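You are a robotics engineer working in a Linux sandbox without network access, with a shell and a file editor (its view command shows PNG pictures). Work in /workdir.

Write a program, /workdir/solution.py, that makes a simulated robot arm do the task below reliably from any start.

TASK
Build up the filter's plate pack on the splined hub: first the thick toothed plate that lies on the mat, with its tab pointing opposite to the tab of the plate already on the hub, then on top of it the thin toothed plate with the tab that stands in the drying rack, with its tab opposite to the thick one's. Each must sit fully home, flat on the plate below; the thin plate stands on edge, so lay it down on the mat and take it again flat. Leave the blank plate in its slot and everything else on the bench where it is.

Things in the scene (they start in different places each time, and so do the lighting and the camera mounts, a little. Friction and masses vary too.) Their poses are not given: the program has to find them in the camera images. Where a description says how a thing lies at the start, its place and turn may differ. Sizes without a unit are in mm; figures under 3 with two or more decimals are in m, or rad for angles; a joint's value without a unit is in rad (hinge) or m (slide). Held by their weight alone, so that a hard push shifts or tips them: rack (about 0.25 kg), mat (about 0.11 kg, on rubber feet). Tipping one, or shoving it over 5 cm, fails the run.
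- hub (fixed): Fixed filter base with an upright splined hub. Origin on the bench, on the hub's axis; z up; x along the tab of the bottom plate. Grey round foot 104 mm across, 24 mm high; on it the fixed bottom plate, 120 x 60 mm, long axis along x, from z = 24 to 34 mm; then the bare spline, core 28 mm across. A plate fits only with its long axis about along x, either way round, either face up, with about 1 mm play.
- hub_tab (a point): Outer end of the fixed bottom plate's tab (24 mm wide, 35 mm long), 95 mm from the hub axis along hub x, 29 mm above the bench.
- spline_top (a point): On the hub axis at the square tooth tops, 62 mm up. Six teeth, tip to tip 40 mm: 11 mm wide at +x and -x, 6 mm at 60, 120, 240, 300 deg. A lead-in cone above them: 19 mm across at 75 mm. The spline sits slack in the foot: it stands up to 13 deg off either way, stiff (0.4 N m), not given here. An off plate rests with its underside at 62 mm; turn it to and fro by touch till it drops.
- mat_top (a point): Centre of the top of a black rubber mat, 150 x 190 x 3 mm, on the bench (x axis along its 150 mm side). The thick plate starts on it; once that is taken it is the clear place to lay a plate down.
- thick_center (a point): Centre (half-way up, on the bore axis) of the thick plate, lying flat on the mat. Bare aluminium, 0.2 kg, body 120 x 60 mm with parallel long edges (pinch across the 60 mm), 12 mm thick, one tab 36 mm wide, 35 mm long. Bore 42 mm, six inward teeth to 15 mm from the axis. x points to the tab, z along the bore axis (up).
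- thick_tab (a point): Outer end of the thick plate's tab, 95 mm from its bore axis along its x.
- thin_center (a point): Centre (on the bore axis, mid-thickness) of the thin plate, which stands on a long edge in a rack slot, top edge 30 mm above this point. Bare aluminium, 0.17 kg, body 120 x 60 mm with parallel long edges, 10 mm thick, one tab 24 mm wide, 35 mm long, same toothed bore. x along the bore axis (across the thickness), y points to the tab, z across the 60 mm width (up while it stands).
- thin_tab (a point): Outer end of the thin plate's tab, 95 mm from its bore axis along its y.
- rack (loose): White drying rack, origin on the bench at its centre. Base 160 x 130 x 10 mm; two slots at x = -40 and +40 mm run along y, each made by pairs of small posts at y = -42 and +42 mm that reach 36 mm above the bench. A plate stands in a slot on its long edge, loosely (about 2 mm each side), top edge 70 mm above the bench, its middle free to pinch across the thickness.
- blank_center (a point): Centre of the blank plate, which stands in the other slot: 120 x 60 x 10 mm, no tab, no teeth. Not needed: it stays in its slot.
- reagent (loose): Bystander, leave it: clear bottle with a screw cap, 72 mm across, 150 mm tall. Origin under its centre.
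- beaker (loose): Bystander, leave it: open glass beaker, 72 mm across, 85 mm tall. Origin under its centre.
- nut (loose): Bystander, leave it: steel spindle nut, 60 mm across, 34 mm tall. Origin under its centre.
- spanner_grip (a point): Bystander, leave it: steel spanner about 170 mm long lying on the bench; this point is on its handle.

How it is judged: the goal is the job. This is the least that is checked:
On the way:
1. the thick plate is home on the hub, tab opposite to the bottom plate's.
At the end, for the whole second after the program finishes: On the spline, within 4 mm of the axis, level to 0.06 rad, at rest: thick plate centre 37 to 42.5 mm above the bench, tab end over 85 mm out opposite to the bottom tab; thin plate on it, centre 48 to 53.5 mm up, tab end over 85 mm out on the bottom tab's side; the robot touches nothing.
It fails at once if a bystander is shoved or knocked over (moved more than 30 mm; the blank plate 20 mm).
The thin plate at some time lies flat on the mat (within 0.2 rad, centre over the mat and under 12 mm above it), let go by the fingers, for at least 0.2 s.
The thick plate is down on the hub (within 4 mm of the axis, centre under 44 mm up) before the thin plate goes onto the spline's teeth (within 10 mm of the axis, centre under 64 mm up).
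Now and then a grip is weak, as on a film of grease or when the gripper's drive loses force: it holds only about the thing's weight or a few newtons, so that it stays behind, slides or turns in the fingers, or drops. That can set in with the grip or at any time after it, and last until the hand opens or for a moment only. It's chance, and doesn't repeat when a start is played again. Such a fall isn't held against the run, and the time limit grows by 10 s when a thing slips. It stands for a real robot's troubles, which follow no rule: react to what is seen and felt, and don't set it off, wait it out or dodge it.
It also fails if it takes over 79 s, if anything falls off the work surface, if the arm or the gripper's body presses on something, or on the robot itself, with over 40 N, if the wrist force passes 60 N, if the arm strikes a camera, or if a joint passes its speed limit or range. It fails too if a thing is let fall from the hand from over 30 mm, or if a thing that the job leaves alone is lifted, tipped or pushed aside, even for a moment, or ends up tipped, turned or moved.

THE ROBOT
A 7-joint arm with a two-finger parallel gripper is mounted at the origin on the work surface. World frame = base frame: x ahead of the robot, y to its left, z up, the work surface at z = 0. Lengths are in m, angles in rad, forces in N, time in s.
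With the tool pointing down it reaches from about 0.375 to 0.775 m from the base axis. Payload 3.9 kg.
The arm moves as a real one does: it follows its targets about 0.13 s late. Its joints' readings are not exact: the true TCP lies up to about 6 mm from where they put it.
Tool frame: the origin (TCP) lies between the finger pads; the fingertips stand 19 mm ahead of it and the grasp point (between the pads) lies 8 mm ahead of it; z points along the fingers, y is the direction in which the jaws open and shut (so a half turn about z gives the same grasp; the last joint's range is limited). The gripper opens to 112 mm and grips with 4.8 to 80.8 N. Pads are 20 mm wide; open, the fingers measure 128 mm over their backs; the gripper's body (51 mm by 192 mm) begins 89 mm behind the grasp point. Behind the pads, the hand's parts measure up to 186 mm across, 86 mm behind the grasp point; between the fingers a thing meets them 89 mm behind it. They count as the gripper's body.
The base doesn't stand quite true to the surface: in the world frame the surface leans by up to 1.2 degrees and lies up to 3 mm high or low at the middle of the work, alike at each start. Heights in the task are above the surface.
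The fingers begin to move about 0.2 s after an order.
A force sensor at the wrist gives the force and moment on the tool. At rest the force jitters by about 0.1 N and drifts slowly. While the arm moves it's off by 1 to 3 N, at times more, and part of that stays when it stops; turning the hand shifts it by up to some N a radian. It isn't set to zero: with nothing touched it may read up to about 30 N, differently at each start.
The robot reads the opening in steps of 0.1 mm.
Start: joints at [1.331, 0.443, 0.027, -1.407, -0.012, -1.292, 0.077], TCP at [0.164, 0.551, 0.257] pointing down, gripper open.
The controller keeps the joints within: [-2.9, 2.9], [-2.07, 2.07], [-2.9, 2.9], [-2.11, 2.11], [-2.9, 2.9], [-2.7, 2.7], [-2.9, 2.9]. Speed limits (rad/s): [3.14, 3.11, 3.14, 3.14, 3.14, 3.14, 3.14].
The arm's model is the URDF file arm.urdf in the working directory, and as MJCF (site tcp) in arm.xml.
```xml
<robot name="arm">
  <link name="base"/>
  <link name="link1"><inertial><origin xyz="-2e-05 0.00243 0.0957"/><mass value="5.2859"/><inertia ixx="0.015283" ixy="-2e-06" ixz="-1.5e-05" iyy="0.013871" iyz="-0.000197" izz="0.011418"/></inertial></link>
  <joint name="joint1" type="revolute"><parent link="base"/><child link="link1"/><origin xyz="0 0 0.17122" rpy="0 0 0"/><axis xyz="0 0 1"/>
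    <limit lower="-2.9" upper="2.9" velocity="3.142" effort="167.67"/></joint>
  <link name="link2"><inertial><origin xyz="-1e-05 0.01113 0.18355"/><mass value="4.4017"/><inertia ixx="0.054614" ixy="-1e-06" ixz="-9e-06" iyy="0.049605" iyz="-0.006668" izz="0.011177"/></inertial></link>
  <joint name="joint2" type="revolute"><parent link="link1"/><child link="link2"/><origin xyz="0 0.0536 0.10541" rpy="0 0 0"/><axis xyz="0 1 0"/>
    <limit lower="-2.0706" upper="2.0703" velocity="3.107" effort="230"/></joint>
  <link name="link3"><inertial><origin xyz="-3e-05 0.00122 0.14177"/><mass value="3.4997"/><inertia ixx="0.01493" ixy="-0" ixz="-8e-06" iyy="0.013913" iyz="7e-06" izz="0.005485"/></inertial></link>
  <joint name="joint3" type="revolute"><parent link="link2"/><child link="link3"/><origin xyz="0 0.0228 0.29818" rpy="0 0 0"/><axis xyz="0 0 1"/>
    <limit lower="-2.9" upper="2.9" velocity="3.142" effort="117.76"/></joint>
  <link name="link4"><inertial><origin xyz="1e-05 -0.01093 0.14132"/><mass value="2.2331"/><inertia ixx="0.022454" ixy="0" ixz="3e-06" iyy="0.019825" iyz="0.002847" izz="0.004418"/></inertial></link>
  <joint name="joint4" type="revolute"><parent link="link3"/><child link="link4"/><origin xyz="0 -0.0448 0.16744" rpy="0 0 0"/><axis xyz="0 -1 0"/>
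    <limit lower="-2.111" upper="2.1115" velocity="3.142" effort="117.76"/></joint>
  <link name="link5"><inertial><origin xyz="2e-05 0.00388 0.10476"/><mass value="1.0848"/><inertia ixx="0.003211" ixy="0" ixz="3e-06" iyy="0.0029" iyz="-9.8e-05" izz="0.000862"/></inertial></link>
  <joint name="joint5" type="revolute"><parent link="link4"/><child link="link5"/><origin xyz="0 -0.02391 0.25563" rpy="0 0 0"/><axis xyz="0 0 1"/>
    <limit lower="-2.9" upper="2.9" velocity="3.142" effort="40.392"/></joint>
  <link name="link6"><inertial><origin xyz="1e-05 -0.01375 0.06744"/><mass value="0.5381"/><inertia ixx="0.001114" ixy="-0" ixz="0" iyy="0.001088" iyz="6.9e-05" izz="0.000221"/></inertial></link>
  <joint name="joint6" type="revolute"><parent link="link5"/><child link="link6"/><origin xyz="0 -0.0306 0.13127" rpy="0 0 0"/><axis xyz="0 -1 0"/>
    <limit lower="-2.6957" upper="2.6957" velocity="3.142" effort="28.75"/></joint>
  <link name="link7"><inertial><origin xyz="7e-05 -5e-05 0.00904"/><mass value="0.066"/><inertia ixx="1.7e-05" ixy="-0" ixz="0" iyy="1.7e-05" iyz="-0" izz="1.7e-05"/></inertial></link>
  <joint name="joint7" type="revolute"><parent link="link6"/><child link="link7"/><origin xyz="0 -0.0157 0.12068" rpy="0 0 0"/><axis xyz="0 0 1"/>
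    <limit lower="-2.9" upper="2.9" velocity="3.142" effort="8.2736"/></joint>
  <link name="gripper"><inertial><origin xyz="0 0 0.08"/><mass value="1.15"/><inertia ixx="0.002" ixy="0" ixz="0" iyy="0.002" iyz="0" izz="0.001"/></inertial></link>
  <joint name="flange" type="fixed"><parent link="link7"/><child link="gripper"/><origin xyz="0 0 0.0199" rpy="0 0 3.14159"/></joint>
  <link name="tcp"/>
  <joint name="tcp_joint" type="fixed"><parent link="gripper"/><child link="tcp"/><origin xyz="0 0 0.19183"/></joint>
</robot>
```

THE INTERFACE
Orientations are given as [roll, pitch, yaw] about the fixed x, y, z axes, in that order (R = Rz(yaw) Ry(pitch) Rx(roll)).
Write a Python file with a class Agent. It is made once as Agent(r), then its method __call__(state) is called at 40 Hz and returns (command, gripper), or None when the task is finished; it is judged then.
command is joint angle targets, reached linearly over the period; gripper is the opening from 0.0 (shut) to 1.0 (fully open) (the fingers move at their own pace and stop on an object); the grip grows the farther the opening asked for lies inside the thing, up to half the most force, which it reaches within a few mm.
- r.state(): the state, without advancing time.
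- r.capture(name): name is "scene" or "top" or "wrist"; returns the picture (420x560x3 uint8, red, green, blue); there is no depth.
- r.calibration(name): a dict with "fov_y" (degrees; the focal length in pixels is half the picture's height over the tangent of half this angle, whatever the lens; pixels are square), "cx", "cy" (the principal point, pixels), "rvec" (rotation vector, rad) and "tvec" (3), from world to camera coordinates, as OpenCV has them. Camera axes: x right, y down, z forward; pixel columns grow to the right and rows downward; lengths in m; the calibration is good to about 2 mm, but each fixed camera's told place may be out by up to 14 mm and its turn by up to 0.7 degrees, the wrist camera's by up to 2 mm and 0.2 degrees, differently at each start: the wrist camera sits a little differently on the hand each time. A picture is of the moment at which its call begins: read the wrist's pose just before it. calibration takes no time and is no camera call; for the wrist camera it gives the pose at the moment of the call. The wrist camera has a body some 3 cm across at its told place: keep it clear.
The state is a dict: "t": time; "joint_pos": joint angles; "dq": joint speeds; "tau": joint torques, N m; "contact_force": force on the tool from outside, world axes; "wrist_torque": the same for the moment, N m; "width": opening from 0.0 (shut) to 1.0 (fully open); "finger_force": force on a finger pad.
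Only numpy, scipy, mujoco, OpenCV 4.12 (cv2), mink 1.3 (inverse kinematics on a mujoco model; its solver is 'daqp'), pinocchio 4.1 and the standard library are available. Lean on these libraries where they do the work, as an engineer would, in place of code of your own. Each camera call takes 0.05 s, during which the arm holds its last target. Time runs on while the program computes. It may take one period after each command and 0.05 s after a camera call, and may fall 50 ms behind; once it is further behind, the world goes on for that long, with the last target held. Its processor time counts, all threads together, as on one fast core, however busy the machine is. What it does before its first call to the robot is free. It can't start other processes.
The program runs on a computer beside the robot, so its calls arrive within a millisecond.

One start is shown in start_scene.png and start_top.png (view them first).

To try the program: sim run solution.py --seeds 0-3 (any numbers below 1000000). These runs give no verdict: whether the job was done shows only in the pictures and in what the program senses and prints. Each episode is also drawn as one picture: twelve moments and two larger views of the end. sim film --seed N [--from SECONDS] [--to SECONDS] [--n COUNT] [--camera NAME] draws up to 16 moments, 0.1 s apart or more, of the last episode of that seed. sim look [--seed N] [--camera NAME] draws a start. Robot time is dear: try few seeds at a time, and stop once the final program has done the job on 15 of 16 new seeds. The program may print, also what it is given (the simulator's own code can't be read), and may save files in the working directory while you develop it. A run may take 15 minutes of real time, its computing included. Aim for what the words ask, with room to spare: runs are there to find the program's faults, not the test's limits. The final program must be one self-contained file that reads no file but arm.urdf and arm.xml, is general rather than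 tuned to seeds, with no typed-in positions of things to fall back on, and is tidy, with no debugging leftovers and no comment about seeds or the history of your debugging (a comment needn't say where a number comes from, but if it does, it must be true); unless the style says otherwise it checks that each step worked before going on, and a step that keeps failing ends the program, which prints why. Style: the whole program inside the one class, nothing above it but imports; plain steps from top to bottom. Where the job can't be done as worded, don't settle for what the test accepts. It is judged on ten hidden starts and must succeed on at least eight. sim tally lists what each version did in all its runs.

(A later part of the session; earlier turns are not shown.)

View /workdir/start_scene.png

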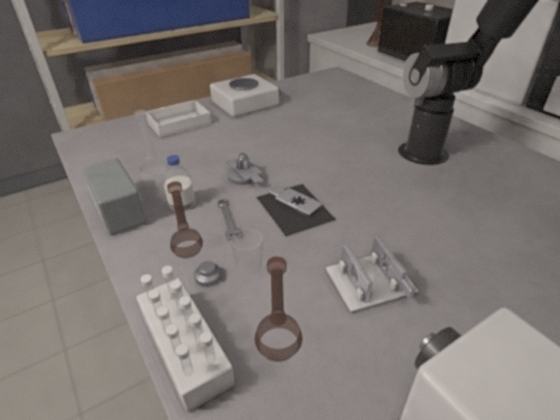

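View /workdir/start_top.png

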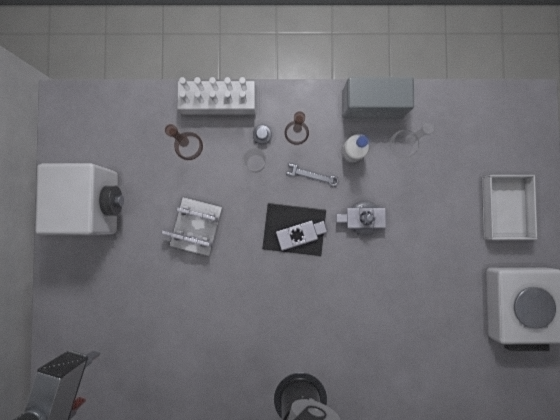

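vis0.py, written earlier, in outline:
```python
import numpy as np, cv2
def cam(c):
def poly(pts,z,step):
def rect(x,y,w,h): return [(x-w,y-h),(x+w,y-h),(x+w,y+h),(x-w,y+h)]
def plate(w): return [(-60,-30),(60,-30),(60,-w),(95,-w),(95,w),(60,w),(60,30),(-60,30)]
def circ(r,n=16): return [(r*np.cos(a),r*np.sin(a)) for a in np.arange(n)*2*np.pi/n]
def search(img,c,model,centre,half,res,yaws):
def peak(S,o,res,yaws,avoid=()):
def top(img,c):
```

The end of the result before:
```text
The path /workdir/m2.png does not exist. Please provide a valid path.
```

```bash
cd /workdir; cat > t1.py <<'E'
from vis0 import *
import pickle
from scipy.spatial.transform import Rotation as Rot
from scipy.optimize import least_squares
np.set_printoptions(precision=2,suppress=True,linewidth=150)
o,pics,log,_,_=pickle.load(open('d/w_-334.pk','rb'))
F={'hub':poly(plate(12),.034,.003),'thick':poly(plate(18),.015,.003),'rack':poly(rect(0,0,80,65),.01,.004),'mat':poly(rect(0,0,75,95),.003,.004)}
def proj(P,c,k=0):
    K,R,t=c;X=P@R.T+t;x=X[:,:2]/X[:,2:];x=x*(1+k*(x**2).sum(1,keepdims=True));return x*K[0,0]+K[:2,2]
def place(m,x):
    R=Rot.from_euler('xyz',x[3:]).as_matrix();return m[:,:3]@R.T+x[:3],m[:,3:]@R.T
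def edges(g,c,m,x,reach,k=0):
    P,T=place(m,x);u=proj(P,c,k);t=proj(P+1e-3*T,c,k)-u;t/=np.linalg.norm(t,axis=1,keepdims=True);n=t[:,::-1]*[1,-1]
    s=np.arange(-reach-1,reach+1.1,.5)
    prof=0
    for a in(-1.5,0,1.5):
        q=(u[:,None]+a*t[:,None]+s[None,:,None]*n[:,None]).astype(np.float32);prof=prof+cv2.remap(g,q[...,0],q[...,1],cv2.INTER_LINEAR)/3
    d=abs(prof[:,2:]-prof[:,:-2]);j=d[:,1:-1].argmax(1)+1;i=np.arange(len(d))
    a,b,cc=d[i,j-1],d[i,j],d[i,j+1];off=s[j+1]+.25*np.clip((a-cc)/(a-2*b+cc-1e-6),-1,1)
    ok=b>3
    return ok,u+off[:,None]*n,n
obs=[];outs=[]
for tag,im,c,st,p,y in pics:
  for tag in [tag]+['mat']*(tag=='thick'):
    c_=cam(c);g=cv2.cvtColor(im,cv2.COLOR_RGB2GRAY).astype(np.float32)
    Y=o[tag][0][2]+np.radians(np.arange(-8,9,2));S,oo=search(im,c_,M[tag],o[tag][0][:2],np.array([.04,.04]),.0015,Y);pk=peak(S,oo,.0015,Y)
    x=np.array([*pk[0][:2],0,0,0,pk[0][2]]);m=F[tag]
    for reach in(5,3,2):
        ok,e,n=edges(g,c_,m,x,reach)
        f=lambda x:((proj(place(m,x)[0],c_)-e)*n).sum(1)[ok]
        r=least_squares(f,x,loss='cauchy',f_scale=.5,x_scale=[.001]*3+[.01]*3);x=r.x
    print(tag,round(pk[1],2),x[:3]*1000,np.degrees(x[3:]),ok.mean().round(2),np.median(abs(r.fun)).round(2))
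    obs.append((tag,c_,m[ok],e[ok],n[ok],x))
# joint fit
tags=list(F)
def ff(z):
    out=[]
    for tag,(K,R,t),m,e,n,x in obs:
        dR=Rot.from_rotvec(z[28:31]).as_matrix();K=K.copy();K[0,0]*=1+z[31]
        i=tags.index(tag);out.append(((proj(place(m,z[6*i:6*i+6])[0],(K,dR@R,dR@t+z[25:28]),z[24])-e)*n).sum(1))
    return np.concatenate(out+[z[25:28]*1000/2,z[28:31]/.003,[z[31]*1000]])
z=np.r_[np.concatenate([[b[5] for b in obs if b[0]==t][1] for t in tags]),np.zeros(8)]
r=least_squares(ff,z,loss='cauchy',f_scale=.5,x_scale='jac');z=r.x
print(z[:24].reshape(4,6)*[1000,1000,1000,57.3,57.3,57.3],'k',z[24],z[25:28]*1000,z[28:31]*57.3,z[31],np.median(abs(r.fun)))
def g2(z):
    return np.concatenate([((proj(place(b[2],z[1+6*i:7+6*i])[0],b[1],z[0])-b[3])*b[4]).sum(1) for i,b in enumerate(obs)])
r=least_squares(g2,np.r_[0,np.concatenate([b[5] for b in obs])],loss='cauchy',f_scale=.5,x_scale='jac');print('k',r.x[0],np.median(abs(r.fun)))
cv2.imwrite('m.png',np.hstack([cv2.resize(pics[i][1][100:300,190:390,::-1],None,fx=4,fy=4,interpolation=cv2.INTER_CUBIC) for i in (5,9)]))
print([ (round(s['t'],2),(s['joint_pos']-q).round(4)*1000,s['contact_force'],s['wrist_torque']) for s,q in log[100:104]])
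for tag,im,c,st,p,y in pics: print(st['joint_pos'],st['contact_force'],st['wrist_torque'])
E
python t1.py
```

View /workdir/m.png

```text
rack 0.5 [468.48 387.72   3.31] [ 0.55  0.94 29.37] 0.97 0.16
rack 0.46 [467.95 388.18   4.03] [ 0.21  0.7  29.28] 0.95 0.12
rack 0.4 [468.12 391.54   4.14] [ 0.77  0.95 29.42] 0.92 0.12
rack 0.43 [471.42 391.23   3.63] [ 0.76  0.64 29.32] 0.96 0.12
thick 0.51 [620.45 134.86   3.05] [  0.76   0.73 270.04] 1.0 0.15
mat 0.49 [600.97 141.08   3.5 ] [-0.37  0.59 10.04] 1.0 0.08
thick 0.5 [620.18 134.91   2.42] [  0.71   0.29 269.98] 1.0 0.18
mat 0.46 [600.8  141.47   3.72] [-0.24  0.62 10.04] 0.95 0.07
thick 0.51 [621.87 138.39   4.06] [  0.09   2.41 269.62] 1.0 0.14
mat 0.35 [602.84 144.38   3.96] [ 0.2   1.09 10.08] 0.98 0.08
thick 0.51 [624.53 136.93   2.22] [  0.14   3.31 269.9 ] 1.0 0.22
mat 0.42 [605.4  142.14   3.53] [ 0.69  0.44 10.03] 0.97 0.12
hub 0.44 [ 479.4  -335.79    4.44] [-0.06  0.55 53.47] 1.0 0.32
hub 0.39 [ 478.82 -335.82    3.45] [-0.02  2.14 53.72] 1.0 0.37
hub 0.37 [ 482.22 -333.59    4.73] [ 0.69  1.39 53.71] 1.0 0.22
hub 0.42 [ 483.7  -336.41    4.64] [ 0.9   0.84 53.5 ] 1.0 0.3
[[ 481.55 -335.94    4.06    0.33    1.16   53.54]
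 [ 622.25  135.95    2.55   -0.29    1.39  269.91]
 [ 469.74  389.73    2.64    0.61    0.83   29.34]
 [ 603.25  141.89    2.38    0.17    0.81   10.04]] k 0.020512966048139247 [-2.83 -0.68 -0.46] [-0.3   0.1   0.01] -3.1564799320715815e-05 0.20304200250209073
k 0.0023540239810903685 0.131683887837021
[(2.73, array([ 0.8, -0.4,  0.3, -0.3, -0.4,  0.7,  0.1]), array([-3.57, -2.66,  6.43]), array([0.15, 0.08, 0.11])), (2.76, array([ 0.7, -0.4,  0.3, -0.2, -0.4,  0.6,  0. ]), array([-3.52, -2.63,  6.31]), array([0.15, 0.09, 0.1 ])), (2.78, array([ 0.6, -0.3,  0.3, -0.2, -0.4,  0.5,  0. ]), array([-3.56, -2.7 ,  6.21]), array([0.15, 0.08, 0.13])), (2.81, array([ 0.5, -0.3,  0.3, -0.2, -0.4,  0.5, -0. ]), array([-3.58, -2.68,  6.25]), array([0.15, 0.08, 0.12]))]
[ 0.72  0.56  0.   -1.38 -0.   -1.2  -1.37] [-3.46 -2.87  6.18] [0.14 0.07 0.12]
[ 0.72  0.64 -0.   -1.47  0.   -1.03 -1.37] [-3.7  -2.74  6.46] [0.14 0.09 0.14]
[ 0.76  0.61 -0.   -1.53  0.   -1.01  0.24] [-3.45 -2.79  6.49] [ 0.24 -0.18  0.04]
[ 0.79  0.65 -0.   -1.45  0.   -1.04  1.83] [-3.43 -3.28  6.58] [-0.01 -0.25 -0.12]
[ 0.25  0.61 -0.   -1.3   0.   -1.24 -1.32] [-3.37 -2.34  6.52] [0.22 0.01 0.12]
[ 0.25  0.68  0.   -1.4  -0.   -1.07 -1.32] [-3.24 -2.81  6.61] [0.22 0.02 0.14]
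[ 0.28  0.65  0.   -1.45 -0.   -1.04  0.28] [-3.36 -3.06  5.94] [ 0.19 -0.25 -0.03]
[ 0.31  0.69  0.   -1.37 -0.   -1.08  1.88] [-3.35 -3.13  6.61] [-0.1  -0.18 -0.14]
[-0.57  0.51  0.   -1.46 -0.   -1.17 -1.53] [-3.15 -2.54  6.7 ] [ 0.25 -0.08  0.09]
[-0.58  0.59 -0.   -1.55  0.   -1.   -1.54] [-3.32 -2.57  6.81] [ 0.25 -0.09  0.09]
[-0.54  0.56 -0.   -1.62  0.   -0.97  0.07] [-3.22 -3.6   6.91] [ 0.08 -0.29 -0.1 ]
[-0.51  0.59 -0.   -1.55  0.   -0.99  1.67] [-3.52 -3.17  6.81] [-0.13 -0.09 -0.11]
```

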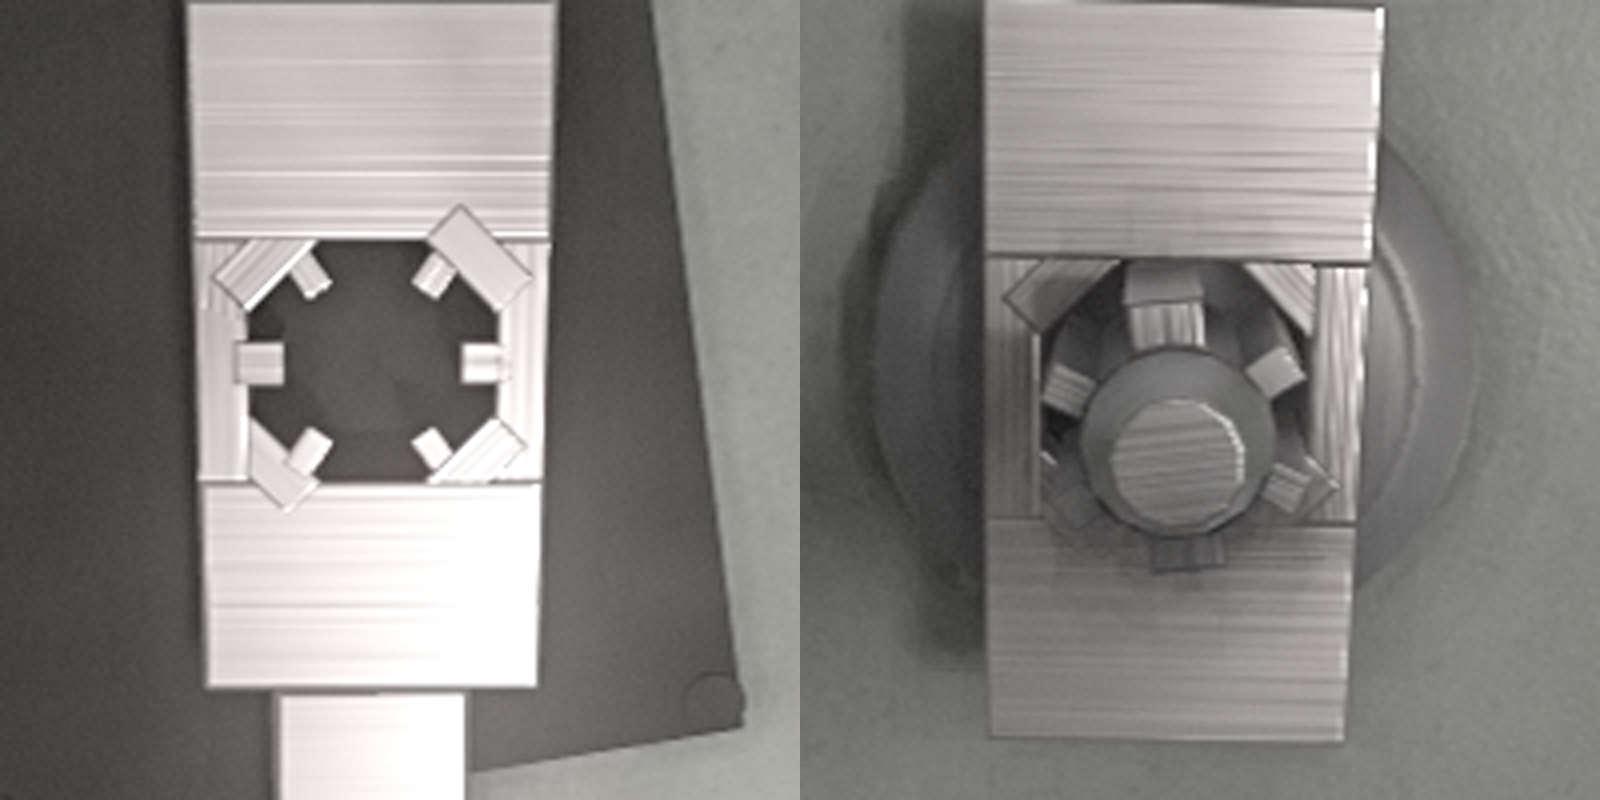

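```bash
cd /workdir; cat >> t1.py <<'E'
def rectify(i,b,z):
    K,R,t=b[1];x=b[5];Ro=Rot.from_euler('xyz',x[3:]).as_matrix();res=1e-4
    H=K@np.c_[R@Ro[:,0]*res,-R@Ro[:,1]*res,R@(x[:3]+Ro@[-.03,.03,z])+t]
    w=cv2.warpPerspective(pics[i][1][...,::-1],H,(600,600),flags=cv2.INTER_CUBIC|cv2.WARP_INVERSE_MAP)
    for a in range(0,600,50):
        for c in range(0,600,50): cv2.circle(w,(a,c),2,(0,0,255),-1)
    return w
cv2.imwrite('m.png',np.hstack([rectify(5,obs[6],.015),rectify(10,obs[14],.062),rectify(10,obs[14],.075)]))
E
python t1.py >/dev/null
```

View /workdir/m.png

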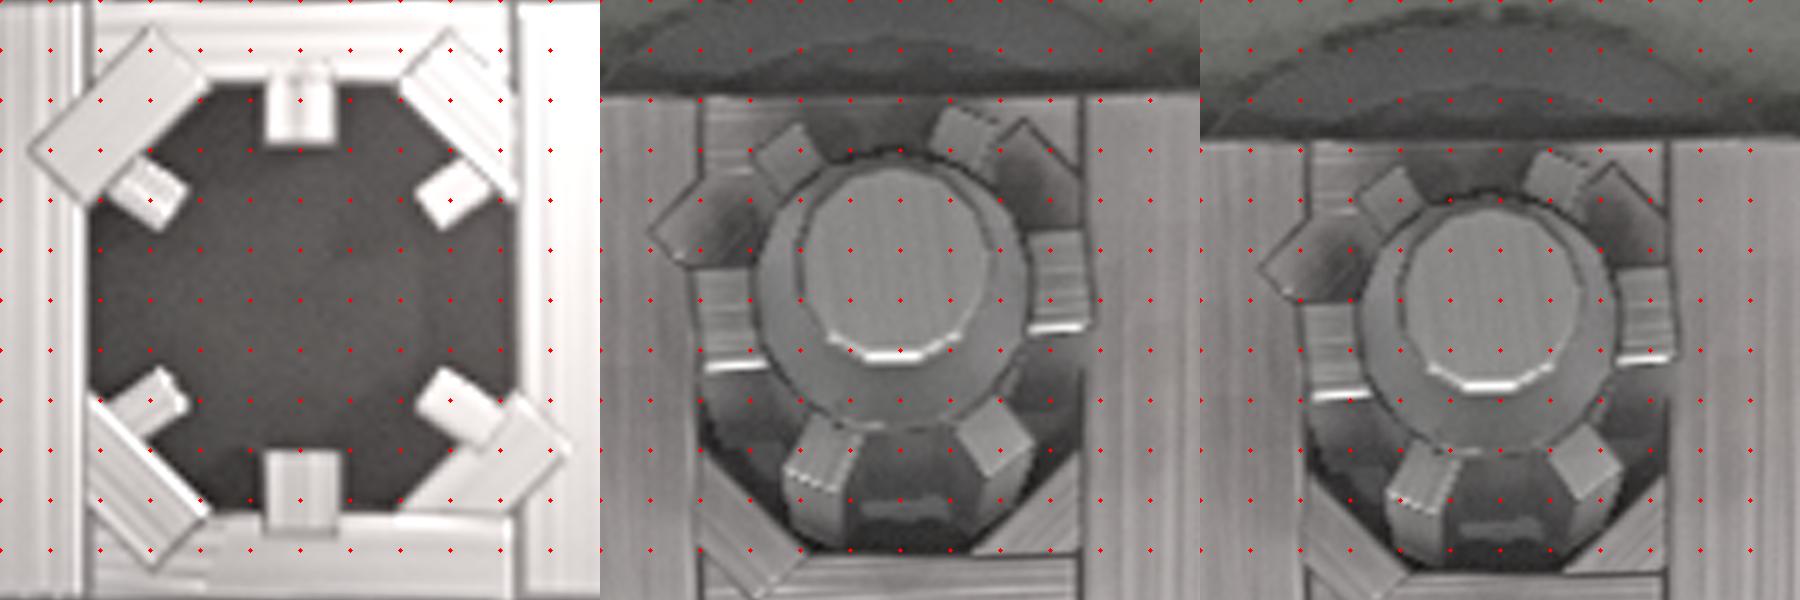

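```bash
cd /workdir; cat > solution.py <<'E'
import cv2
import mink
import mujoco
import numpy as np
from scipy.optimize import least_squares
from scipy.spatial.transform import Rotation


class Agent:
    """Builds the plate pack on the hub. job() is the plan; its steps yield one command a period.

    A pose is [x, y, z, roll, pitch, yaw]. The hand's frame has its origin at the TCP, z up along
    the hand and x toward the wrist camera, so roll = pitch = 0 points straight down. A flat
    plate's frame lies mid-way on its upper face, a standing plate's mid-way on its top edge and
    the hub's on its axis at the tooth tops; each has x toward the tab.
    """

    DT = 0.025
    TRIES = 4
    OPENING = 0.112             # the gripper, fully open
    TIP = 0.019                 # fingertips ahead of the TCP
    TEETH = 0.062               # tooth tops above the bench
    CARRY = 0.086               # a carried plate's lowest edge above the bench
    LAY_TILT = np.radians(25)   # lean at which the thin plate is set on its edge
    EDGE_BITE = 0.021           # fingertips below the top edge of a standing plate

    def __init__(self, r):
        self.r = r
        model = mujoco.MjModel.from_xml_path("arm.xml")
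        self.arm = mink.Configuration(model)
        self.sensed_arm = mink.Configuration(model)
        self.tcp_task = mink.FrameTask("tcp", "site", position_cost=1.0, orientation_cost=0.3)
        self.elbow_task = mink.PostureTask(model, cost=[0, 0, 0.02, 0, 0, 0, 0])
        self.elbow_task.set_target(np.zeros(7))
        self.limits = [mink.ConfigurationLimit(model)]
        self.make_models()
        self.camera_shift = np.zeros(3)
        self.opening = self.OPENING
        self.held_width = None
        self.steps = self.job()

    def __call__(self, state):
        self.state = state
        try:
            return next(self.steps, None)
        except RuntimeError as why:
            self.say(f"giving up: {why}")
            return None

    def say(self, text):
        print(f"{self.state['t']:5.1f} s  {text}")

    # ------------------------------------------------------------------ the job

    def job(self):
        self.arm.update(self.state["joint_pos"])
        self.target = self.hand()
        self.survey()
        yield from self.measure_hub()
        yield from self.fit_on_hub(self.thick, self.thick_start)
        thin_on_mat = yield from self.bring_thin_to_mat()
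        yield from self.fit_on_hub(self.thin, thin_on_mat)
        self.say("both plates are home")

    def survey(self):
        """Rough places of mat, thick plate, rack and hub, from the top camera."""
        view = self.picture("top")
        turns = np.radians(np.arange(0, 360, 5))
        found = []
        for name, edges, height, yaws in (("mat", self.mat_edges, 0.003, turns[:36]),
                                          ("rack", self.rack_edges, 0.010, turns[:36]),
                                          ("hub", self.hub_edges, self.TEETH, turns)):
            pose, score = self.search(view, edges, [0.53, 0, height], [0.24, 0.54], 0.003, yaws, found)
            if score < 0.2:
                raise RuntimeError(f"the top camera does not show the {name}")
            found.append(pose)
        self.mat, self.rack, self.hub = found
        self.thick_start, _ = self.search(view, self.thick["edges"], self.mat[:3] + [0, 0, 0.012],
                                          [0.08, 0.08], 0.003, turns)

    def measure_hub(self):
        """Two looks a quarter turn apart give the hub's pose and the camera's shift on the hand."""
        last = self.hand_yaw(self.hub, self.hub[5])
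        first = last - np.sign(last - self.bearing(self.hub)) * np.pi / 2
        poses, turns = [], []
        for yaw in (first, last):
            yield from self.move([*self.hub[:2], 0.125, 0, 0, yaw])
            view = yield from self.look()
            yaws = self.hub[5] + np.radians(np.arange(-10, 11, 2))
            pose, _ = self.search(view, self.hub_edges, self.hub, [0.045, 0.045], 0.002, yaws)
            pose, match = self.refine(view, self.hub_edges, pose)
            if match < 0.5:
                raise RuntimeError("the wrist camera does not show the hub")
            poses.append(pose)
            turns.append(self.frame(self.hand())[:2, :2])
        shift = np.linalg.solve(turns[0] - turns[1], poses[1][:2] - poses[0][:2])
        self.spline_turn = self.measure_spline(view, pose)
        self.camera_shift[:2] = shift
        self.hub = np.mean(poses, axis=0)
        self.hub[:2] = pose[:2] + turns[1] @ shift
        self.bench = self.hub[2] - self.TEETH
        self.say(f"hub found; the spline stands {np.degrees(self.spline_turn):+.0f} deg off")

    def measure_spline(self, view, hub):
        yaws = hub[5] + np.radians(np.arange(-14, 14.1, 1))
        pose, _ = self.search(view, self.spline_edges, hub, [0.0015, 0.0015], 0.0005, yaws)
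        return pose[5] - hub[5]

    def fit_on_hub(self, plate, place):
        """Take a flat plate from near `place` and put it home, until the camera shows it there."""
        for attempt in range(self.TRIES + 1):
            place, standing = yield from self.find(plate, place)
            if self.is_home(plate, place):
                self.say(f"the {plate['name']} plate is home")
                return
            if attempt == self.TRIES:
                raise RuntimeError(f"the {plate['name']} plate would not go home")
            in_hand = yield from self.pick_flat(plate, place)
            if in_hand is not None:
                yield from self.insert(plate, in_hand)
                place = self.pose(self.frame(self.target) @ self.frame(in_hand))
            yield from self.let_go()

    def bring_thin_to_mat(self):
        """Lay the thin plate flat on the mat; returns its pose there."""
        place, standing = (yield from self.find_in_rack()), True
        for _ in range(self.TRIES):
            if standing:
                place = yield from self.lay_down(place)
            place, standing = yield from self.find(self.thin, place)
            if not standing:
                return place
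        raise RuntimeError("the thin plate would not lie down on the mat")

    def is_home(self, plate, pose):
        off = self.pose(np.linalg.inv(self.frame(self.hub)) @ self.frame(pose))
        rise = off[2] + self.TEETH - plate["thickness"] - plate["seat"]
        return (np.hypot(*off[:2]) < 0.004 and abs(rise) < 0.004 and np.hypot(*off[3:5]) < 0.1
                and abs(self.wrap(off[5] - plate["turn"])) < 0.3)

    # ------------------------------------------------------------------ finding plates

    def find(self, plate, place):
        """Look for a plate near `place`. Returns its pose and whether it stands on edge."""
        yaw = self.hand_yaw(place, place[5] + np.pi)
        on_hub = np.hypot(*(place[:2] - self.hub[:2])) < 0.03
        yield from self.move([*place[:2], self.bench + (0.125 if on_hub else 0.105), 0, 0, yaw])
        view = yield from self.look()
        height = self.bench + plate["thickness"] + (plate["seat"] if on_hub else 0.003)
        yaws = place[5] + np.radians(np.arange(-15, 16, 3))
        pose, _ = self.search(view, plate["edges"], [*place[:2], height], [0.045, 0.045], 0.002, yaws)
        pose, match = self.refine(view, plate["edges"], pose)
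        if match < 0.6:
            raise RuntimeError(f"the {plate['name']} plate is lost")
        if on_hub:
            self.spline_turn = self.measure_spline(view, self.hub)
        return pose, False

    def find_in_rack(self):
        """The standing plate with a tab: both slots and both ways round are tried."""
        yaw = self.rack[5] + np.pi / 2 + np.pi * np.round((self.target[5] - self.rack[5] - np.pi / 2) / np.pi)
        yaw = self.hand_yaw(self.rack, yaw)
        over = self.frame([*self.rack[:2], self.bench + 0.17, 0, 0, yaw]) @ [-0.02, 0, 0, 1]
        yield from self.move([*over[:3], 0, 0, yaw])
        view = yield from self.look()
        yaws = self.rack[5] + np.radians(np.arange(-8, 9, 2))
        rack, _ = self.search(view, self.rack_edges, [*self.rack[:2], self.bench + 0.010],
                              [0.045, 0.045], 0.002, yaws)
        self.rack, match = self.refine(view, self.rack_edges[self.rack_edges[:, 2] == 0], rack)
        if match < 0.4:
            raise RuntimeError("the wrist camera does not show the rack")
        options = []
        for slot in (-0.04, 0.04):
            centre = self.frame(self.rack) @ [slot, 0, 0.06, 1]
            for way in (-np.pi / 2, np.pi / 2):
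                yaws = self.rack[5] + way + np.radians(np.arange(-3, 3.1, 1))
                pose, _ = self.search(view, self.standing_edges, centre, [0.012, 0.012], 0.001, yaws)
                tab = self.standing_edges[self.standing_edges[:, 2] < 0]
                _, score = self.search(view, tab, pose, [0.002, 0.002], 0.001, pose[5:])
                options.append((score, pose))
        score, pose = max(options, key=lambda option: option[0])
        if score < 0.15:
            raise RuntimeError("no plate in the rack shows a tab")
        return pose

    # ------------------------------------------------------------------ handling plates

    def pick_flat(self, plate, pose):
        """Pinch a flat plate at its centre of mass and lift it. Returns its pose in the hand."""
        thickness = plate["thickness"]
        grip = self.frame(pose) @ [plate["balance"], 0, 0, 1]
        yaw = self.hand_yaw(grip, pose[5] + np.pi)
        tips_down = pose[2] - thickness + self.TIP
        self.opening = 0.084
        yield from self.move([*grip[:2], tips_down + 0.006, 0, 0, yaw], guard=15)
        yield from self.wait(0.2)
        touched = yield from self.touch(0.012)
        if not touched:
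            return None
        yield from self.move(self.target + [0, 0, 0.0012, 0, 0, 0])
        floor = self.target[2] - self.TIP - 0.0012
        expected = self.pose(np.linalg.inv(self.frame(self.hand())) @ self.frame(pose))
        if not (yield from self.grip(0.060)):
            return None
        yield from self.move(self.target + [0, 0, 0.02, 0, 0, 0])
        return (yield from self.check_in_hand(plate, expected))

    def check_in_hand(self, plate, expected):
        view = yield from self.look()
        hand = self.frame(self.hand())
        pose, match = self.refine(view, plate["edges"], self.pose(hand @ self.frame(expected)))
        in_hand = self.pose(np.linalg.inv(hand) @ self.frame(pose))
        if self.dropped() or match < 0.5 or np.hypot(*in_hand[3:5]) > 0.08 or abs(in_hand[2] - expected[2]) > 0.005:
            self.say(f"the {plate['name']} plate slipped")
            return None
        return in_hand

    def over_hub(self, in_hand, underside, yaw):
        """Hand pose with the held plate's bore on the hub's axis and its underside at a height."""
        bore = self.frame([0, 0, 0, 0, 0, yaw]) @ [*in_hand[:3], 1]
        return np.array([*(self.hub[:3] + [0, 0, underside - self.TEETH] - bore[:3]), 0, 0, yaw])

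    def insert(self, plate, in_hand):
        thickness = plate["thickness"]
        square = self.hand_yaw(self.hub, self.hub[5] + plate["turn"] - in_hand[5], either_way=False)
        yaw = square + self.spline_turn
        above = self.over_hub(in_hand, self.CARRY + thickness, yaw)
        yield from self.move([*self.target[:2], above[2], *self.target[3:]])
        yield from self.move(above)
        in_hand = yield from self.check_in_hand(plate, in_hand)
        if in_hand is None:
            return
        zero = self.state["contact_force"]
        height = self.TEETH + 0.004
        yield from self.move(self.over_hub(in_hand, height + thickness, yaw), guard=15)
        yield from self.wait(0.15)
        give = np.zeros(3)
        sweep = 0.0
        for _ in range(int(14 / self.DT)):
            force = self.state["contact_force"] - zero
            give[:2] += 0.0004 * self.DT * (force[:2] - np.clip(force[:2], -1.5, 1.5))
            engaged = height < self.TEETH - 0.005
            if not engaged and force[2] > 2:
                sweep += self.DT
                yaw = square + np.clip(self.spline_turn + 0.06 * sweep * np.sin(2.5 * sweep), -0.27, 0.27)
            elif engaged:
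                yaw += np.clip(square - yaw, -0.25 * self.DT, 0.25 * self.DT)
            speed = 0.018 if engaged and height > plate["seat"] + 0.005 else 0.008
            if abs(square - yaw) > 0.01 and height < plate["seat"] + 0.007:
                speed = 0
            height -= self.DT * speed * np.clip(1 - force[2] / 6, -1, 1)
            yield self.command(self.over_hub(in_hand, height + thickness, yaw) + [*give, 0, 0, 0])
            if height < plate["seat"] + 0.003 and force[2] > 5 or height < plate["seat"] - 0.004:
                break
        self.say(f"set down {1000 * (height - plate['seat']):+.1f} mm from the seat, searched {sweep:.1f} s")

    def let_go(self):
        self.held_width = None
        self.opening = 0.084
        yield from self.wait(0.5)
        yield from self.move([*self.target[:2], self.bench + 0.125, 0, 0, self.target[5]])

    def lay_down(self, pose):
        """Take the standing thin plate, lean it on the mat and let it sink along the lower finger."""
        yaw = self.hand_yaw(pose, pose[5] + np.pi)
        grip = (self.frame(pose) @ [self.thin["balance"], 0, 0, 1])[:2]
        self.opening = 0.04
        yield from self.move([*grip, pose[2] + 0.055, 0, 0, yaw])
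        view = yield from self.look()
        pose, _ = self.search(view, self.standing_edges, pose, [0.006, 0.006], 0.001,
                              pose[5] + np.radians(np.arange(-2, 2.1, 1)))
        pose, match = self.refine(view, self.standing_edges, pose, tilt=0.002)
        if match < 0.5:
            raise RuntimeError("the standing plate is not clear in the close view")
        yaw = self.hand_yaw(pose, pose[5] + np.pi)
        grip = (self.frame(pose) @ [self.thin["balance"], 0, 0, 1])[:2]
        yield from self.move([*grip, pose[2] + self.TIP - self.EDGE_BITE, 0, 0, yaw], guard=8)
        yield from self.wait(0.1)
        tab_turn = pose[5] - yaw
        yield from self.grip(0.010)
        hang = 0.060 - self.EDGE_BITE + self.TIP
        yield from self.move([*grip, self.bench + self.CARRY + hang, 0, 0, yaw])

        lean, yaw, roll = self.choose_lean()
        away = np.array([np.cos(lean), np.sin(lean)])
        tab = np.array([np.cos(yaw + tab_turn), np.sin(yaw + tab_turn)])
        spot = self.mat[:2] + (hang * np.sin(self.LAY_TILT) - 0.035) * away - 0.008 * tab
        yield from self.move([*spot, self.target[2], 0, 0, yaw])
        height = self.mat[2] + hang * np.cos(self.LAY_TILT) + 0.005 * np.sin(self.LAY_TILT)
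        yield from self.move([*spot, height + 0.008, roll, 0, yaw], guard=10)
        yield from self.wait(0.2)
        yield from self.touch(0.016)
        self.held_width = None
        for self.opening in np.linspace(0.008, self.OPENING, 50):
            yield self.command(self.target)
        yield from self.wait(0.3)
        yield from self.move(self.target + [*(0.012 * away), 0.002, 0, 0, 0])
        yield from self.move(self.target + [0, 0, 0.03, 0, 0, 0])
        return np.array([*(self.mat[:2] - 0.017 * tab), self.mat[2] + 0.01, 0, 0, yaw + tab_turn])

    def choose_lean(self):
        """Lean as nearly toward the robot as its elbow allows: the bystanders are on the far side."""
        radius, swing, least = np.hypot(*self.mat[:2]), 0.145, 0.46
        angle = np.arccos(np.clip((least**2 - radius**2 - swing**2) / (2 * radius * swing), -1, 1))
        options = []
        for lean in self.bearing(self.mat) + np.array([angle, -angle]):
            body = self.mat[:2] + 0.11 * np.array([np.cos(lean), np.sin(lean)])
            room = min(np.hypot(*(body - thing[:2])) for thing in (self.hub, self.rack))
            for side in (-1, 1):
                yaw = self.hand_yaw(self.mat, lean + side * np.pi / 2, either_way=False)
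                cost = abs(yaw - self.target[5]) + abs(yaw - self.bearing(self.mat)) - 30 * min(room, 0.2)
                options.append((cost, lean, yaw, side * self.LAY_TILT))
        return min(options)[1:]

    def grip(self, width):
        """Close the fingers; True if they stop at the thing's width."""
        gap = self.state["width"] * self.OPENING
        self.opening = 0.0
        yield from self.wait(0.3)
        for _ in range(60):
            before, gap = gap, self.state["width"] * self.OPENING
            if abs(gap - before) < 0.0002 and self.state["finger_force"] > 1:
                break
            yield from self.wait(0.075)
        self.held_width = width
        return abs(gap - width) < 0.003

    def dropped(self):
        return self.held_width is not None and self.state["width"] * self.OPENING < self.held_width - 0.004

    # ------------------------------------------------------------------ moving

    def command(self, pose):
        """One period's command that puts the hand at `pose`."""
        self.target = np.array(pose, float)
        tool = self.frame(self.target) @ np.diag([1.0, -1, -1, 1])
        self.tcp_task.set_target(mink.SE3.from_matrix(tool))
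        for _ in range(2):
            step = mink.solve_ik(self.arm, [self.tcp_task, self.elbow_task], 1.0, "daqp", 1e-6,
                                 limits=self.limits)
            self.arm.integrate_inplace(step, 1.0)
        return self.arm.q, self.opening / self.OPENING

    def wait(self, seconds):
        for _ in range(round(seconds / self.DT)):
            yield self.arm.q, self.opening / self.OPENING

    def move(self, goal, guard=None):
        """Move smoothly along an arc about the base. False if a push or a dropped plate stops it."""
        start, goal = self.target.copy(), np.array(goal, float)
        a, b = (np.array([np.hypot(*p[:2]), self.bearing(p), *p[2:]]) for p in (start, goal))
        length = np.linalg.norm((b - a)[:3] * [1, a[0], 1])
        turn = max(abs(b[5] - a[5] - b[1] + a[1]), 2.5 * np.abs(b - a)[3:5].max())
        seconds = max(0.15, length / 0.4, np.sqrt(length / 0.25), turn / 1.5, np.sqrt(turn / 2.5))
        bow = max(0, (a[0] + b[0]) / 2 - 0.5) * np.clip(4 * abs(b[1] - a[1]) - 0.4, 0, 1)
        zero = self.state["contact_force"]
        count = int(np.ceil(seconds / self.DT))
        for share in (1 - np.cos(np.pi * np.arange(1, count + 1) / count)) / 2:
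            now = a + (b - a) * share
            radius = now[0] - bow * 4 * share * (1 - share)
            yield self.command([radius * np.cos(now[1]), radius * np.sin(now[1]), *now[2:]])
            if guard and np.linalg.norm(self.state["contact_force"] - zero) > guard:
                return False
        return True

    def touch(self, depth):
        """Creep down until something is felt, and rest just on it. False if nothing is."""
        zero = self.state["contact_force"][2]
        for _ in range(int(depth / 0.01 / self.DT)):
            yield self.command(self.target - [0, 0, 0.01 * self.DT, 0, 0, 0])
            if self.state["contact_force"][2] - zero > 2.0:
                yield self.command([*self.target[:2], self.hand()[2], *self.target[3:]])
                return True
        return False

    def hand(self):
        """The hand's pose by the joint readings."""
        self.sensed_arm.update(self.state["joint_pos"])
        tool = self.sensed_arm.get_transform_frame_to_world("tcp", "site").as_matrix()
        return self.pose(tool @ np.diag([1.0, -1, -1, 1]))

    def hand_yaw(self, place, yaw, either_way=True):
        """`yaw` as the last joint can reach it at `place`, or else the half turn from it."""
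        twist = self.wrap(yaw - self.bearing(place))
        if either_way and abs(twist) > 2.6:
            twist = self.wrap(twist + np.pi)
        return self.bearing(place) + twist

    # ------------------------------------------------------------------ seeing

    def look(self):
        yield from self.wait(0.25)
        return self.picture("wrist")

    def picture(self, name):
        """A grey picture with its 3x4 projection matrix and a mask of what the hand leaves free."""
        lens = self.r.calibration(name)
        image = cv2.cvtColor(self.r.capture(name), cv2.COLOR_RGB2GRAY).astype(np.float32)
        focal = image.shape[0] / 2 / np.tan(np.radians(lens["fov_y"]) / 2)
        inner = np.array([[focal, 0, lens["cx"]], [0, focal, lens["cy"]], [0, 0, 1]])
        outer = np.c_[Rotation.from_rotvec(lens["rvec"]).as_matrix(), lens["tvec"]]
        free = np.zeros(image.shape, np.uint8)
        free[4:-4, 4:-4] = 1
        view = {"image": image, "matrix": inner @ outer, "free": free}
        if name == "wrist":
            hand = self.frame(self.hand())
            view["matrix"][:, 3] -= view["matrix"][:, :3] @ hand[:3, :3] @ self.camera_shift
            half = self.state["width"] * self.OPENING / 2
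            for side in (-1, 1):
                finger = [[x, side * (half + y), z, 1] for x in (-0.014, 0.014)
                          for y, z in ((-0.002, -0.021), (0.011, -0.021), (-0.002, 0.05), (0.035, 0.05))]
                pixels = self.project(view, (finger @ hand.T)[:, :3])
                cv2.fillConvexPoly(free, cv2.convexHull(pixels.astype(np.int32)), 0)
            free[int(0.82 * len(free)):] = 0
        return view

    def search(self, view, edges, centre, reach, cell, yaws, avoid=()):
        """Best level pose of an edge model on a grid about `centre`, and its score (0.7 at most)."""
        edges = edges[::max(1, round(cell / 0.001))]
        pad = int(np.hypot(edges[:, 0], edges[:, 1]).max() / cell) + 2
        half = np.rint(np.array(reach) / cell).astype(int)
        nx, ny = 2 * half + 1
        corner = np.array(centre[:2]) - half * cell
        shade = np.log(view["image"] + 20)
        if cell > 0.0015 and view["matrix"][2] @ [*centre[:3], 1] < 0.5:
            shade = cv2.GaussianBlur(shade, (0, 0), 1.2)
        # For each height in the model: the picture as seen from straight above, in 12 edge directions.
        layers = {}
        for z in np.unique(edges[:, 2]):
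            x0, y0 = corner - pad * cell
            warp = view["matrix"] @ [[cell, 0, x0], [0, cell, y0], [0, 0, centre[2] + z], [0, 0, 1]]
            size, flags = (nx + 2 * pad, ny + 2 * pad), cv2.INTER_LINEAR | cv2.WARP_INVERSE_MAP
            plan = cv2.warpPerspective(shade, warp, size, flags=flags, borderMode=cv2.BORDER_REPLICATE)
            free = cv2.warpPerspective(view["free"], warp, size, flags=flags)
            slope, angle = cv2.cartToPolar(cv2.Sobel(plan, -1, 1, 0), cv2.Sobel(plan, -1, 0, 1))
            weight = free * slope / (slope + 0.16)
            across = [np.sin(angle - np.float32(k * np.pi / 12))**2 for k in range(12)]
            layers[z] = [weight * (s * s * s - 0.3) for s in across]
        allowed = np.ones((ny, nx), np.uint8)
        for thing in avoid:
            cv2.circle(allowed, np.rint((thing[:2] - corner) / cell).astype(int), int(0.12 / cell), 0, -1)
        best = (None, -np.inf)
        for yaw in yaws:
            cells = np.rint(edges[:, :2] @ self.frame([0, 0, 0, 0, 0, yaw])[:2, :2].T / cell).astype(int) + pad
            ways = np.rint((np.arctan2(edges[:, 4], edges[:, 3]) + yaw) * 12 / np.pi).astype(int) % 12
            total = np.zeros((ny, nx), np.float32)
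            for (i, j), way, z in zip(cells.tolist(), ways.tolist(), edges[:, 2].tolist()):
                total += layers[z][way][j:j + ny, i:i + nx]
            _, score, _, at = cv2.minMaxLoc(total, allowed)
            if score / len(edges) > best[1]:
                best = np.array([*(corner + cell * np.array(at)), centre[2], 0, 0, yaw]), score / len(edges)
        return best

    def refine(self, view, edges, pose, tilt=0.01):
        """Fit all six numbers of a pose to the picture's edges. Returns it and the share matched.

        `tilt` is how freely roll and pitch may leave their first values.
        """
        first = np.array(pose, float)

        def pixels(pose, points):
            frame = self.frame(pose)
            return self.project(view, points @ frame[:3, :3].T + frame[:3, 3])

        for reach in (6, 4, 2, 2):
            at = pixels(pose, edges[:, :3])
            along = pixels(pose, edges[:, :3] + 0.001 * edges[:, 3:]) - at
            along /= np.linalg.norm(along, axis=1, keepdims=True)
            normal = along[:, ::-1] * [1, -1]
            steps = np.arange(-reach - 1, reach + 1.1, 0.5)
            lines = at[:, None] + steps[:, None] * normal[:, None]
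            profile = sum(cv2.remap(view["image"], (lines + k * along[:, None]).astype(np.float32), None,
                                    cv2.INTER_LINEAR) for k in (-1.5, 0, 1.5)) / 3
            slope = np.abs(profile[:, 2:] - profile[:, :-2])
            rows, peak = np.arange(len(slope)), slope[:, 1:-1].argmax(axis=1) + 1
            left, top, right = (slope[rows, peak + k] for k in (-1, 0, 1))
            offset = steps[peak + 1] + 0.25 * np.clip((left - right) / (left - 2 * top + right - 1e-6), -1, 1)
            seen = cv2.remap(view["free"], at[:, None].astype(np.float32), None, cv2.INTER_NEAREST)[:, 0] > 0
            use = seen & (top > 4)
            if use.sum() < 20:
                return first, 0.0
            found = at + offset[:, None] * normal

            def misfit(pose):
                return ((pixels(pose, edges[use, :3]) - found[use]) * normal[use]).sum(axis=1)

            def cost(pose):
                miss = misfit(pose)
                return np.r_[np.sign(miss) * np.sqrt(np.log1p(4 * miss**2)), (pose - first)[3:5] / tilt]

            pose = least_squares(cost, pose, x_scale=[0.001] * 3 + [0.01] * 3, method="lm", max_nfev=40).x
        return pose, np.sum(np.abs(misfit(pose)) < 0.8) / max(seen.sum(), 0.6 * len(edges))

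    def make_models(self):
        """Edge models: rows of a point and the edge's direction there, from outlines in mm."""
        def path(corners, z=0.0, step=2.5):
            rows = []
            for a, b in zip(np.array(corners[:-1], float), np.array(corners[1:], float)):
                length = np.linalg.norm(b - a)
                count = max(1, round(length / step))
                rows += [[*((a + (b - a) * (k + 0.5) / count) / 1000), z / 1000, *((b - a) / length), 0]
                         for k in range(count)]
            return np.array(rows)

        def box(x, y, z=0.0, at=0.0):
            return path([(at - x, -y), (at + x, -y), (at + x, y), (at - x, y), (at - x, -y)], z, 3.0)

        def ring(radius, z):
            return path([(radius * np.cos(a), radius * np.sin(a)) for a in np.linspace(0, 2 * np.pi, 25)], z)

        def outline(tab, z=0.0):
            half = [(-60, 0), (-60, 30), (60, 30), (60, tab / 2), (95, tab / 2), (95, 0)]
            return path(half + [(x, -y) for x, y in half[-2::-1]], z)

        def teeth(root, tip, shapes, step):
            return np.vstack([
                path([(root, -w / 2), (tip, -w / 2), (tip, w / 2), (root, w / 2)]
                     @ self.frame([0, 0, 0, 0, 0, np.radians(angle + flip)])[:2, :2].T, step=step)
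                for angle, w in shapes for flip in (0, 180)])

        bore = np.vstack([teeth(20.5, 15.2, [(-35, 5.2), (35, 5.2), (90, 7.4)], 2.5),
                          path([(21.2, -8), (21.2, 8)]), path([(-21.2, -8), (-21.2, 8)])])
        foot = ring(52, -38)
        self.hub_edges = np.vstack([outline(24, -28), ring(9.5, 13), foot[np.abs(foot[:, 1]) > 0.04][::3]])
        self.spline_edges = teeth(15, 20, [(-60, 6), (0, 11), (60, 6)], 1.0)
        self.mat_edges = box(75, 95)
        self.rack_edges = np.vstack([box(80, 65), box(5, 60, 60, -40)[::2], box(5, 60, 60, 40)[::2]])
        self.standing_edges = np.vstack([box(60, 5), path([(68, -5), (95, -5), (95, 5), (68, 5)], -18, 1.5)])
        # balance: centre of mass from the bore; seat: underside at home; turn: tab from the hub's.
        self.thick = {"name": "thick", "thickness": 0.012, "balance": 0.013, "seat": 0.034, "turn": np.pi,
                      "edges": np.vstack([outline(36), bore])}
        self.thin = {"name": "thin", "thickness": 0.010, "balance": 0.009, "seat": 0.046, "turn": 0.0,
                     "edges": np.vstack([outline(24), bore])}

    # ------------------------------------------------------------------ geometry

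    @staticmethod
    def frame(pose):
        matrix = np.eye(4)
        matrix[:3, :3] = Rotation.from_euler("xyz", pose[3:]).as_matrix()
        matrix[:3, 3] = pose[:3]
        return matrix

    @staticmethod
    def pose(matrix):
        return np.r_[matrix[:3, 3], Rotation.from_matrix(matrix[:3, :3]).as_euler("xyz")]

    @staticmethod
    def project(view, points):
        rays = points @ view["matrix"][:, :3].T + view["matrix"][:, 3]
        return rays[:, :2] / rays[:, 2:]

    @staticmethod
    def bearing(place):
        return np.arctan2(place[1], place[0])

    @staticmethod
    def wrap(angle):
        return (angle + np.pi) % (2 * np.pi) - np.pi
E
cat > dbg.py <<'E'

import pickle, os
Base = Agent
class Agent(Base):
    def __init__(s, r):
        np.set_printoptions(precision=1, suppress=True, linewidth=170)
        super().__init__(r); s.log=[]; s.views=[]; s.fits=[]; s.dir=None
    def __call__(s, st):
        if s.dir is None:
            s.dir='d/r_%d'%(abs(st['contact_force'][0]*1000)+abs(st['contact_force'][1])*1e6); os.makedirs(s.dir,exist_ok=True); print('DIR',s.dir); s.f=open(s.dir+'/log.pk','wb')
        out=super().__call__(st)
        pickle.dump(('st',st,s.target.copy(),s.opening),s.f)
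        if out is None or int(st['t']*40)%20==0: s.f.flush()
        return out
    def picture(s,name):
        v=super().picture(name); v['id']=len(s.views); s.views.append(1)
        pickle.dump(('view',s.state['t'],dict(v,image=v['image'].astype(np.uint8)),s.hand()),s.f); return v
    def search(s,view,edges,*a,**k):
        p,sc=super().search(view,edges,*a,**k)
        if VERB: print('      search v%d'%view['id'],len(edges),p*[1e3,1e3,1e3,57.3,57.3,57.3],round(sc,2))
        return p,sc
    def refine(s,view,edges,pose,*a,**k):
        p,sc=super().refine(view,edges,pose,*a,**k)
        h=s.pose(np.linalg.inv(s.frame(s.hand()))@s.frame(p))
        if VERB: print('      refine v%d'%view['id'],len(edges),p*[1e3,1e3,1e3,57.3,57.3,57.3],round(sc,2),' hand',h*[1e3,1e3,1e3,57.3,57.3,57.3])
        pickle.dump(('fit',view['id'],edges,p,sc),s.f); s.f.flush()
        return p,sc
VERB=True
E
cat > go.sh <<'E'
cat solution.py dbg.py $2 > dev.py; sim run dev.py --seeds $1
E
cat > ld.py <<'E'
import pickle,numpy as np,cv2,sys
from solution import Agent
np.set_printoptions(precision=2,suppress=True,linewidth=170)
A=Agent(None)
def load(d):
    f=open(f'd/r_{d}/log.pk','rb');o={'st':[],'view':[],'fit':[]}
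    while 1:
        try: x=pickle.load(f)
        except Exception: break
        o[x[0]].append(x[1:])
    return o
def trace(o,a,b,k=1):
    z=None
    for st,tg,op in [x for x in o['st'] if a<=x[0]['t']<=b][::k]:
        A.state=st;h=A.hand()
        if z is None: z=st['contact_force'],st['wrist_torque']
        print(f"{st['t']:.2f}",tg[:3]*1e3,f"{np.degrees(tg[5]):.1f}",'err',(h-tg)[:3]*1e3,'F',st['contact_force']-z[0],'M',st['wrist_torque']-z[1],f"w {op*1e3:.0f} {st['width']*112:.1f} ff {st['finger_force']:.1f}")
def sheet(o,ids=None):
    ims=[]
    for t,v,h in o['view']:
        if ids and v['id'] not in ids or not ids and v['id']==0: continue
        im=cv2.cvtColor(v['image'],cv2.COLOR_GRAY2BGR);im[...,0][v['free']==0]//=2
        F=[f for f in o['fit'] if f[0]==v['id']]
        if F:
            _,e,p,sc=max(F,key=lambda f:f[3])
            fr=A.frame(p)
            for u in A.project(v,e[:,:3]@fr[:3,:3].T+fr[:3,3]):
                if 0<=u[0]<559 and 0<=u[1]<419: im[int(round(u[1])),int(round(u[0]))]=(0,0,255)
        cv2.putText(im,f"v{v['id']} t={t:.1f}",(5,410),0,.7,(0,255,255),2);ims.append(im)
    while len(ims)%3: ims.append(ims[0]*0)
    cv2.imwrite('m.png',np.vstack([np.hstack(ims[k:k+3]) for k in range(0,len(ims),3)]))
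if __name__=='__main__':
    o=load(sys.argv[1])
    if len(sys.argv)>2 and sys.argv[2]!='v': trace(o,float(sys.argv[2]),float(sys.argv[3]),int(sys.argv[4]))
    else: sheet(o,[int(a) for a in sys.argv[3:]])
E
bash go.sh 1
```

```text
seed 1: ran (46.42 s, 0.19 s of it while the program computed)
  peaks (forces smoothed over 0.04 s; joint_speed as a share of its limit): {'wrist_N': 26.56, 'joint_speed': 0.74}
  printed:
    DIR d/r_12848506
          search v0 226 [539. 123.   3.   0.   0.   5.] 0.59
          search v0 278 [ 467. -369.   10.    0.    0.  170.] 0.42
          search v0 214 [554. 396.  62.   0.   0. 125.] 0.49
          search v0 222 [551. 129.  15.   0.   0. 240.] 0.47
          search v1 214 [560. 382.  62.   0.   0. 127.] 0.47
          refine v1 214 [559.9 381.3  63.3  -0.5  -0.3 126.3] 0.7  hand [ -2.6 -18.4 -62.4  -0.4  -0.4  91. ]
          search v2 214 [562. 378.  62.   0.   0. 125.] 0.49
          refine v2 214 [562.2 378.5  63.1   0.1  -0.2 126.1] 0.72  hand [-19.9   3.3 -62.8   0.2  -0.2   1.2]
          search v2 106 [562.7 378.5  63.1   0.    0.  132.1] 0.36
      3.1 s  hub found; the spline stands +6 deg off
          search v3 222 [561.  115.   16.2   0.    0.  240. ] 0.49
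          refine v3 222 [560.7 114.8  19.9  -0.4  -0.3 241.6] 0.94  hand [  -6.8  -16.3  -86.    -0.3   -0.3 -178.6]
          refine v4 222 [ 559.6  115.1   39.5   -0.5   -1.6 -118.1] 0.89  hand [  13.1    0.4   -6.4   -0.5   -1.5 -179.7]
          refine v5 222 [564.6 376.8 101.1  -0.2  -2.8 -48.6] 0.77  hand [  12.6    0.3   -8.2   -0.4   -2.8 -180. ]
     19.6 s  set down +0.5 mm from the seat, searched 0.0 s
          search v6 222 [561.3 381.   47.2   0.    0.  -53.8] 0.37
          refine v6 222 [562.4 381.3  46.1  -0.1  -0.5 -52.8] 0.78  hand [   2.1    1.5  -80.3   -0.2   -0.5 -178.9]
          search v6 106 [562.9 381.1  63.2   0.    0.  132.2] 0.33
     21.1 s  the thick plate is home
          search v7 278 [ 481.  -389.    11.2    0.     0.   172. ] 0.44
          refine v7 192 [ 480.2 -387.4   14.6    0.1   -0.4  171.3] 0.91  hand [   2.1  -15.5 -157.8    0.1   -0.5   91.2]
          search v7 129 [ 521.1 -394.4   74.3    0.     0.    82.3] 0.35
          search v7 43 [ 521.1 -394.4   74.3    0.     0.    82.3] 0.4
          search v7 129 [ 512.1 -389.4   74.3    0.     0.   261.3] 0.24
          search v7 43 [ 510.1 -389.4   74.3    0.     0.   261.3] 0.05
          search v7 129 [ 440.  -389.3   74.8    0.     0.    81.3] 0.23
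          search v7 43 [ 439.  -390.3   74.8    0.     0.    81.3] -0.05
          search v7 129 [ 442.  -374.3   74.8    0.     0.   260.3] 0.29
          search v7 43 [ 442.  -372.3   74.8    0.     0.   260.3] 0.29
          search v8 129 [ 520.1 -397.4   74.3    0.     0.    81.3] 0.37
          refine v8 129 [ 521.6 -386.    59.7   -0.    -0.    81.3] 0.67  hand [ -1.    1.6 -69.7  -0.1   0.1 179.1]
          search v9 222 [551.3  95.7  14.2   0.    0.  147. ] 0.55
          refine v9 222 [552.7  95.7  16.6  -0.6  -0.8 147.2] 0.85  hand [   7.8  -14.2  -91.6   -0.3   -1.  -179.6]
          search v10 222 [552.7  95.7  14.2   0.    0.  147.2] 0.53
          refine v10 222 [552.7  95.9  16.5   0.2  -1.8 147.2] 0.88  hand [   1.1    0.4  -87.9   -0.1   -1.6 -180. ]
          refine v11 222 [552.7  95.3  38.1   0.2  -2.4 147.3] 0.64  hand [   9.5    0.3   -7.7    0.1   -2.4 -180. ]
          refine v12 222 [561.2 380.7  98.2  -0.2  -2.6 132.5] 0.58  hand [   8.8    0.   -10.4    0.1   -2.7 -179.8]
     43.6 s  set down -0.3 mm from the seat, searched 0.0 s
          search v13 222 [563.7 380.1  57.2   0.    0.  126.2] 0.37
          refine v13 222 [563.1 381.   57.1   0.4  -1.7 127.2] 0.82  hand [  -1.2    0.3  -68.6    0.4   -1.6 -178.9]
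          search v13 106 [562.9 381.6  63.2   0.    0.  131.2] 0.39
     45.1 s  the thin plate is home
     45.1 s  both plates are home
seed 1 drawn, picture: /workdir/pics/film_6_1.png
1 run
```

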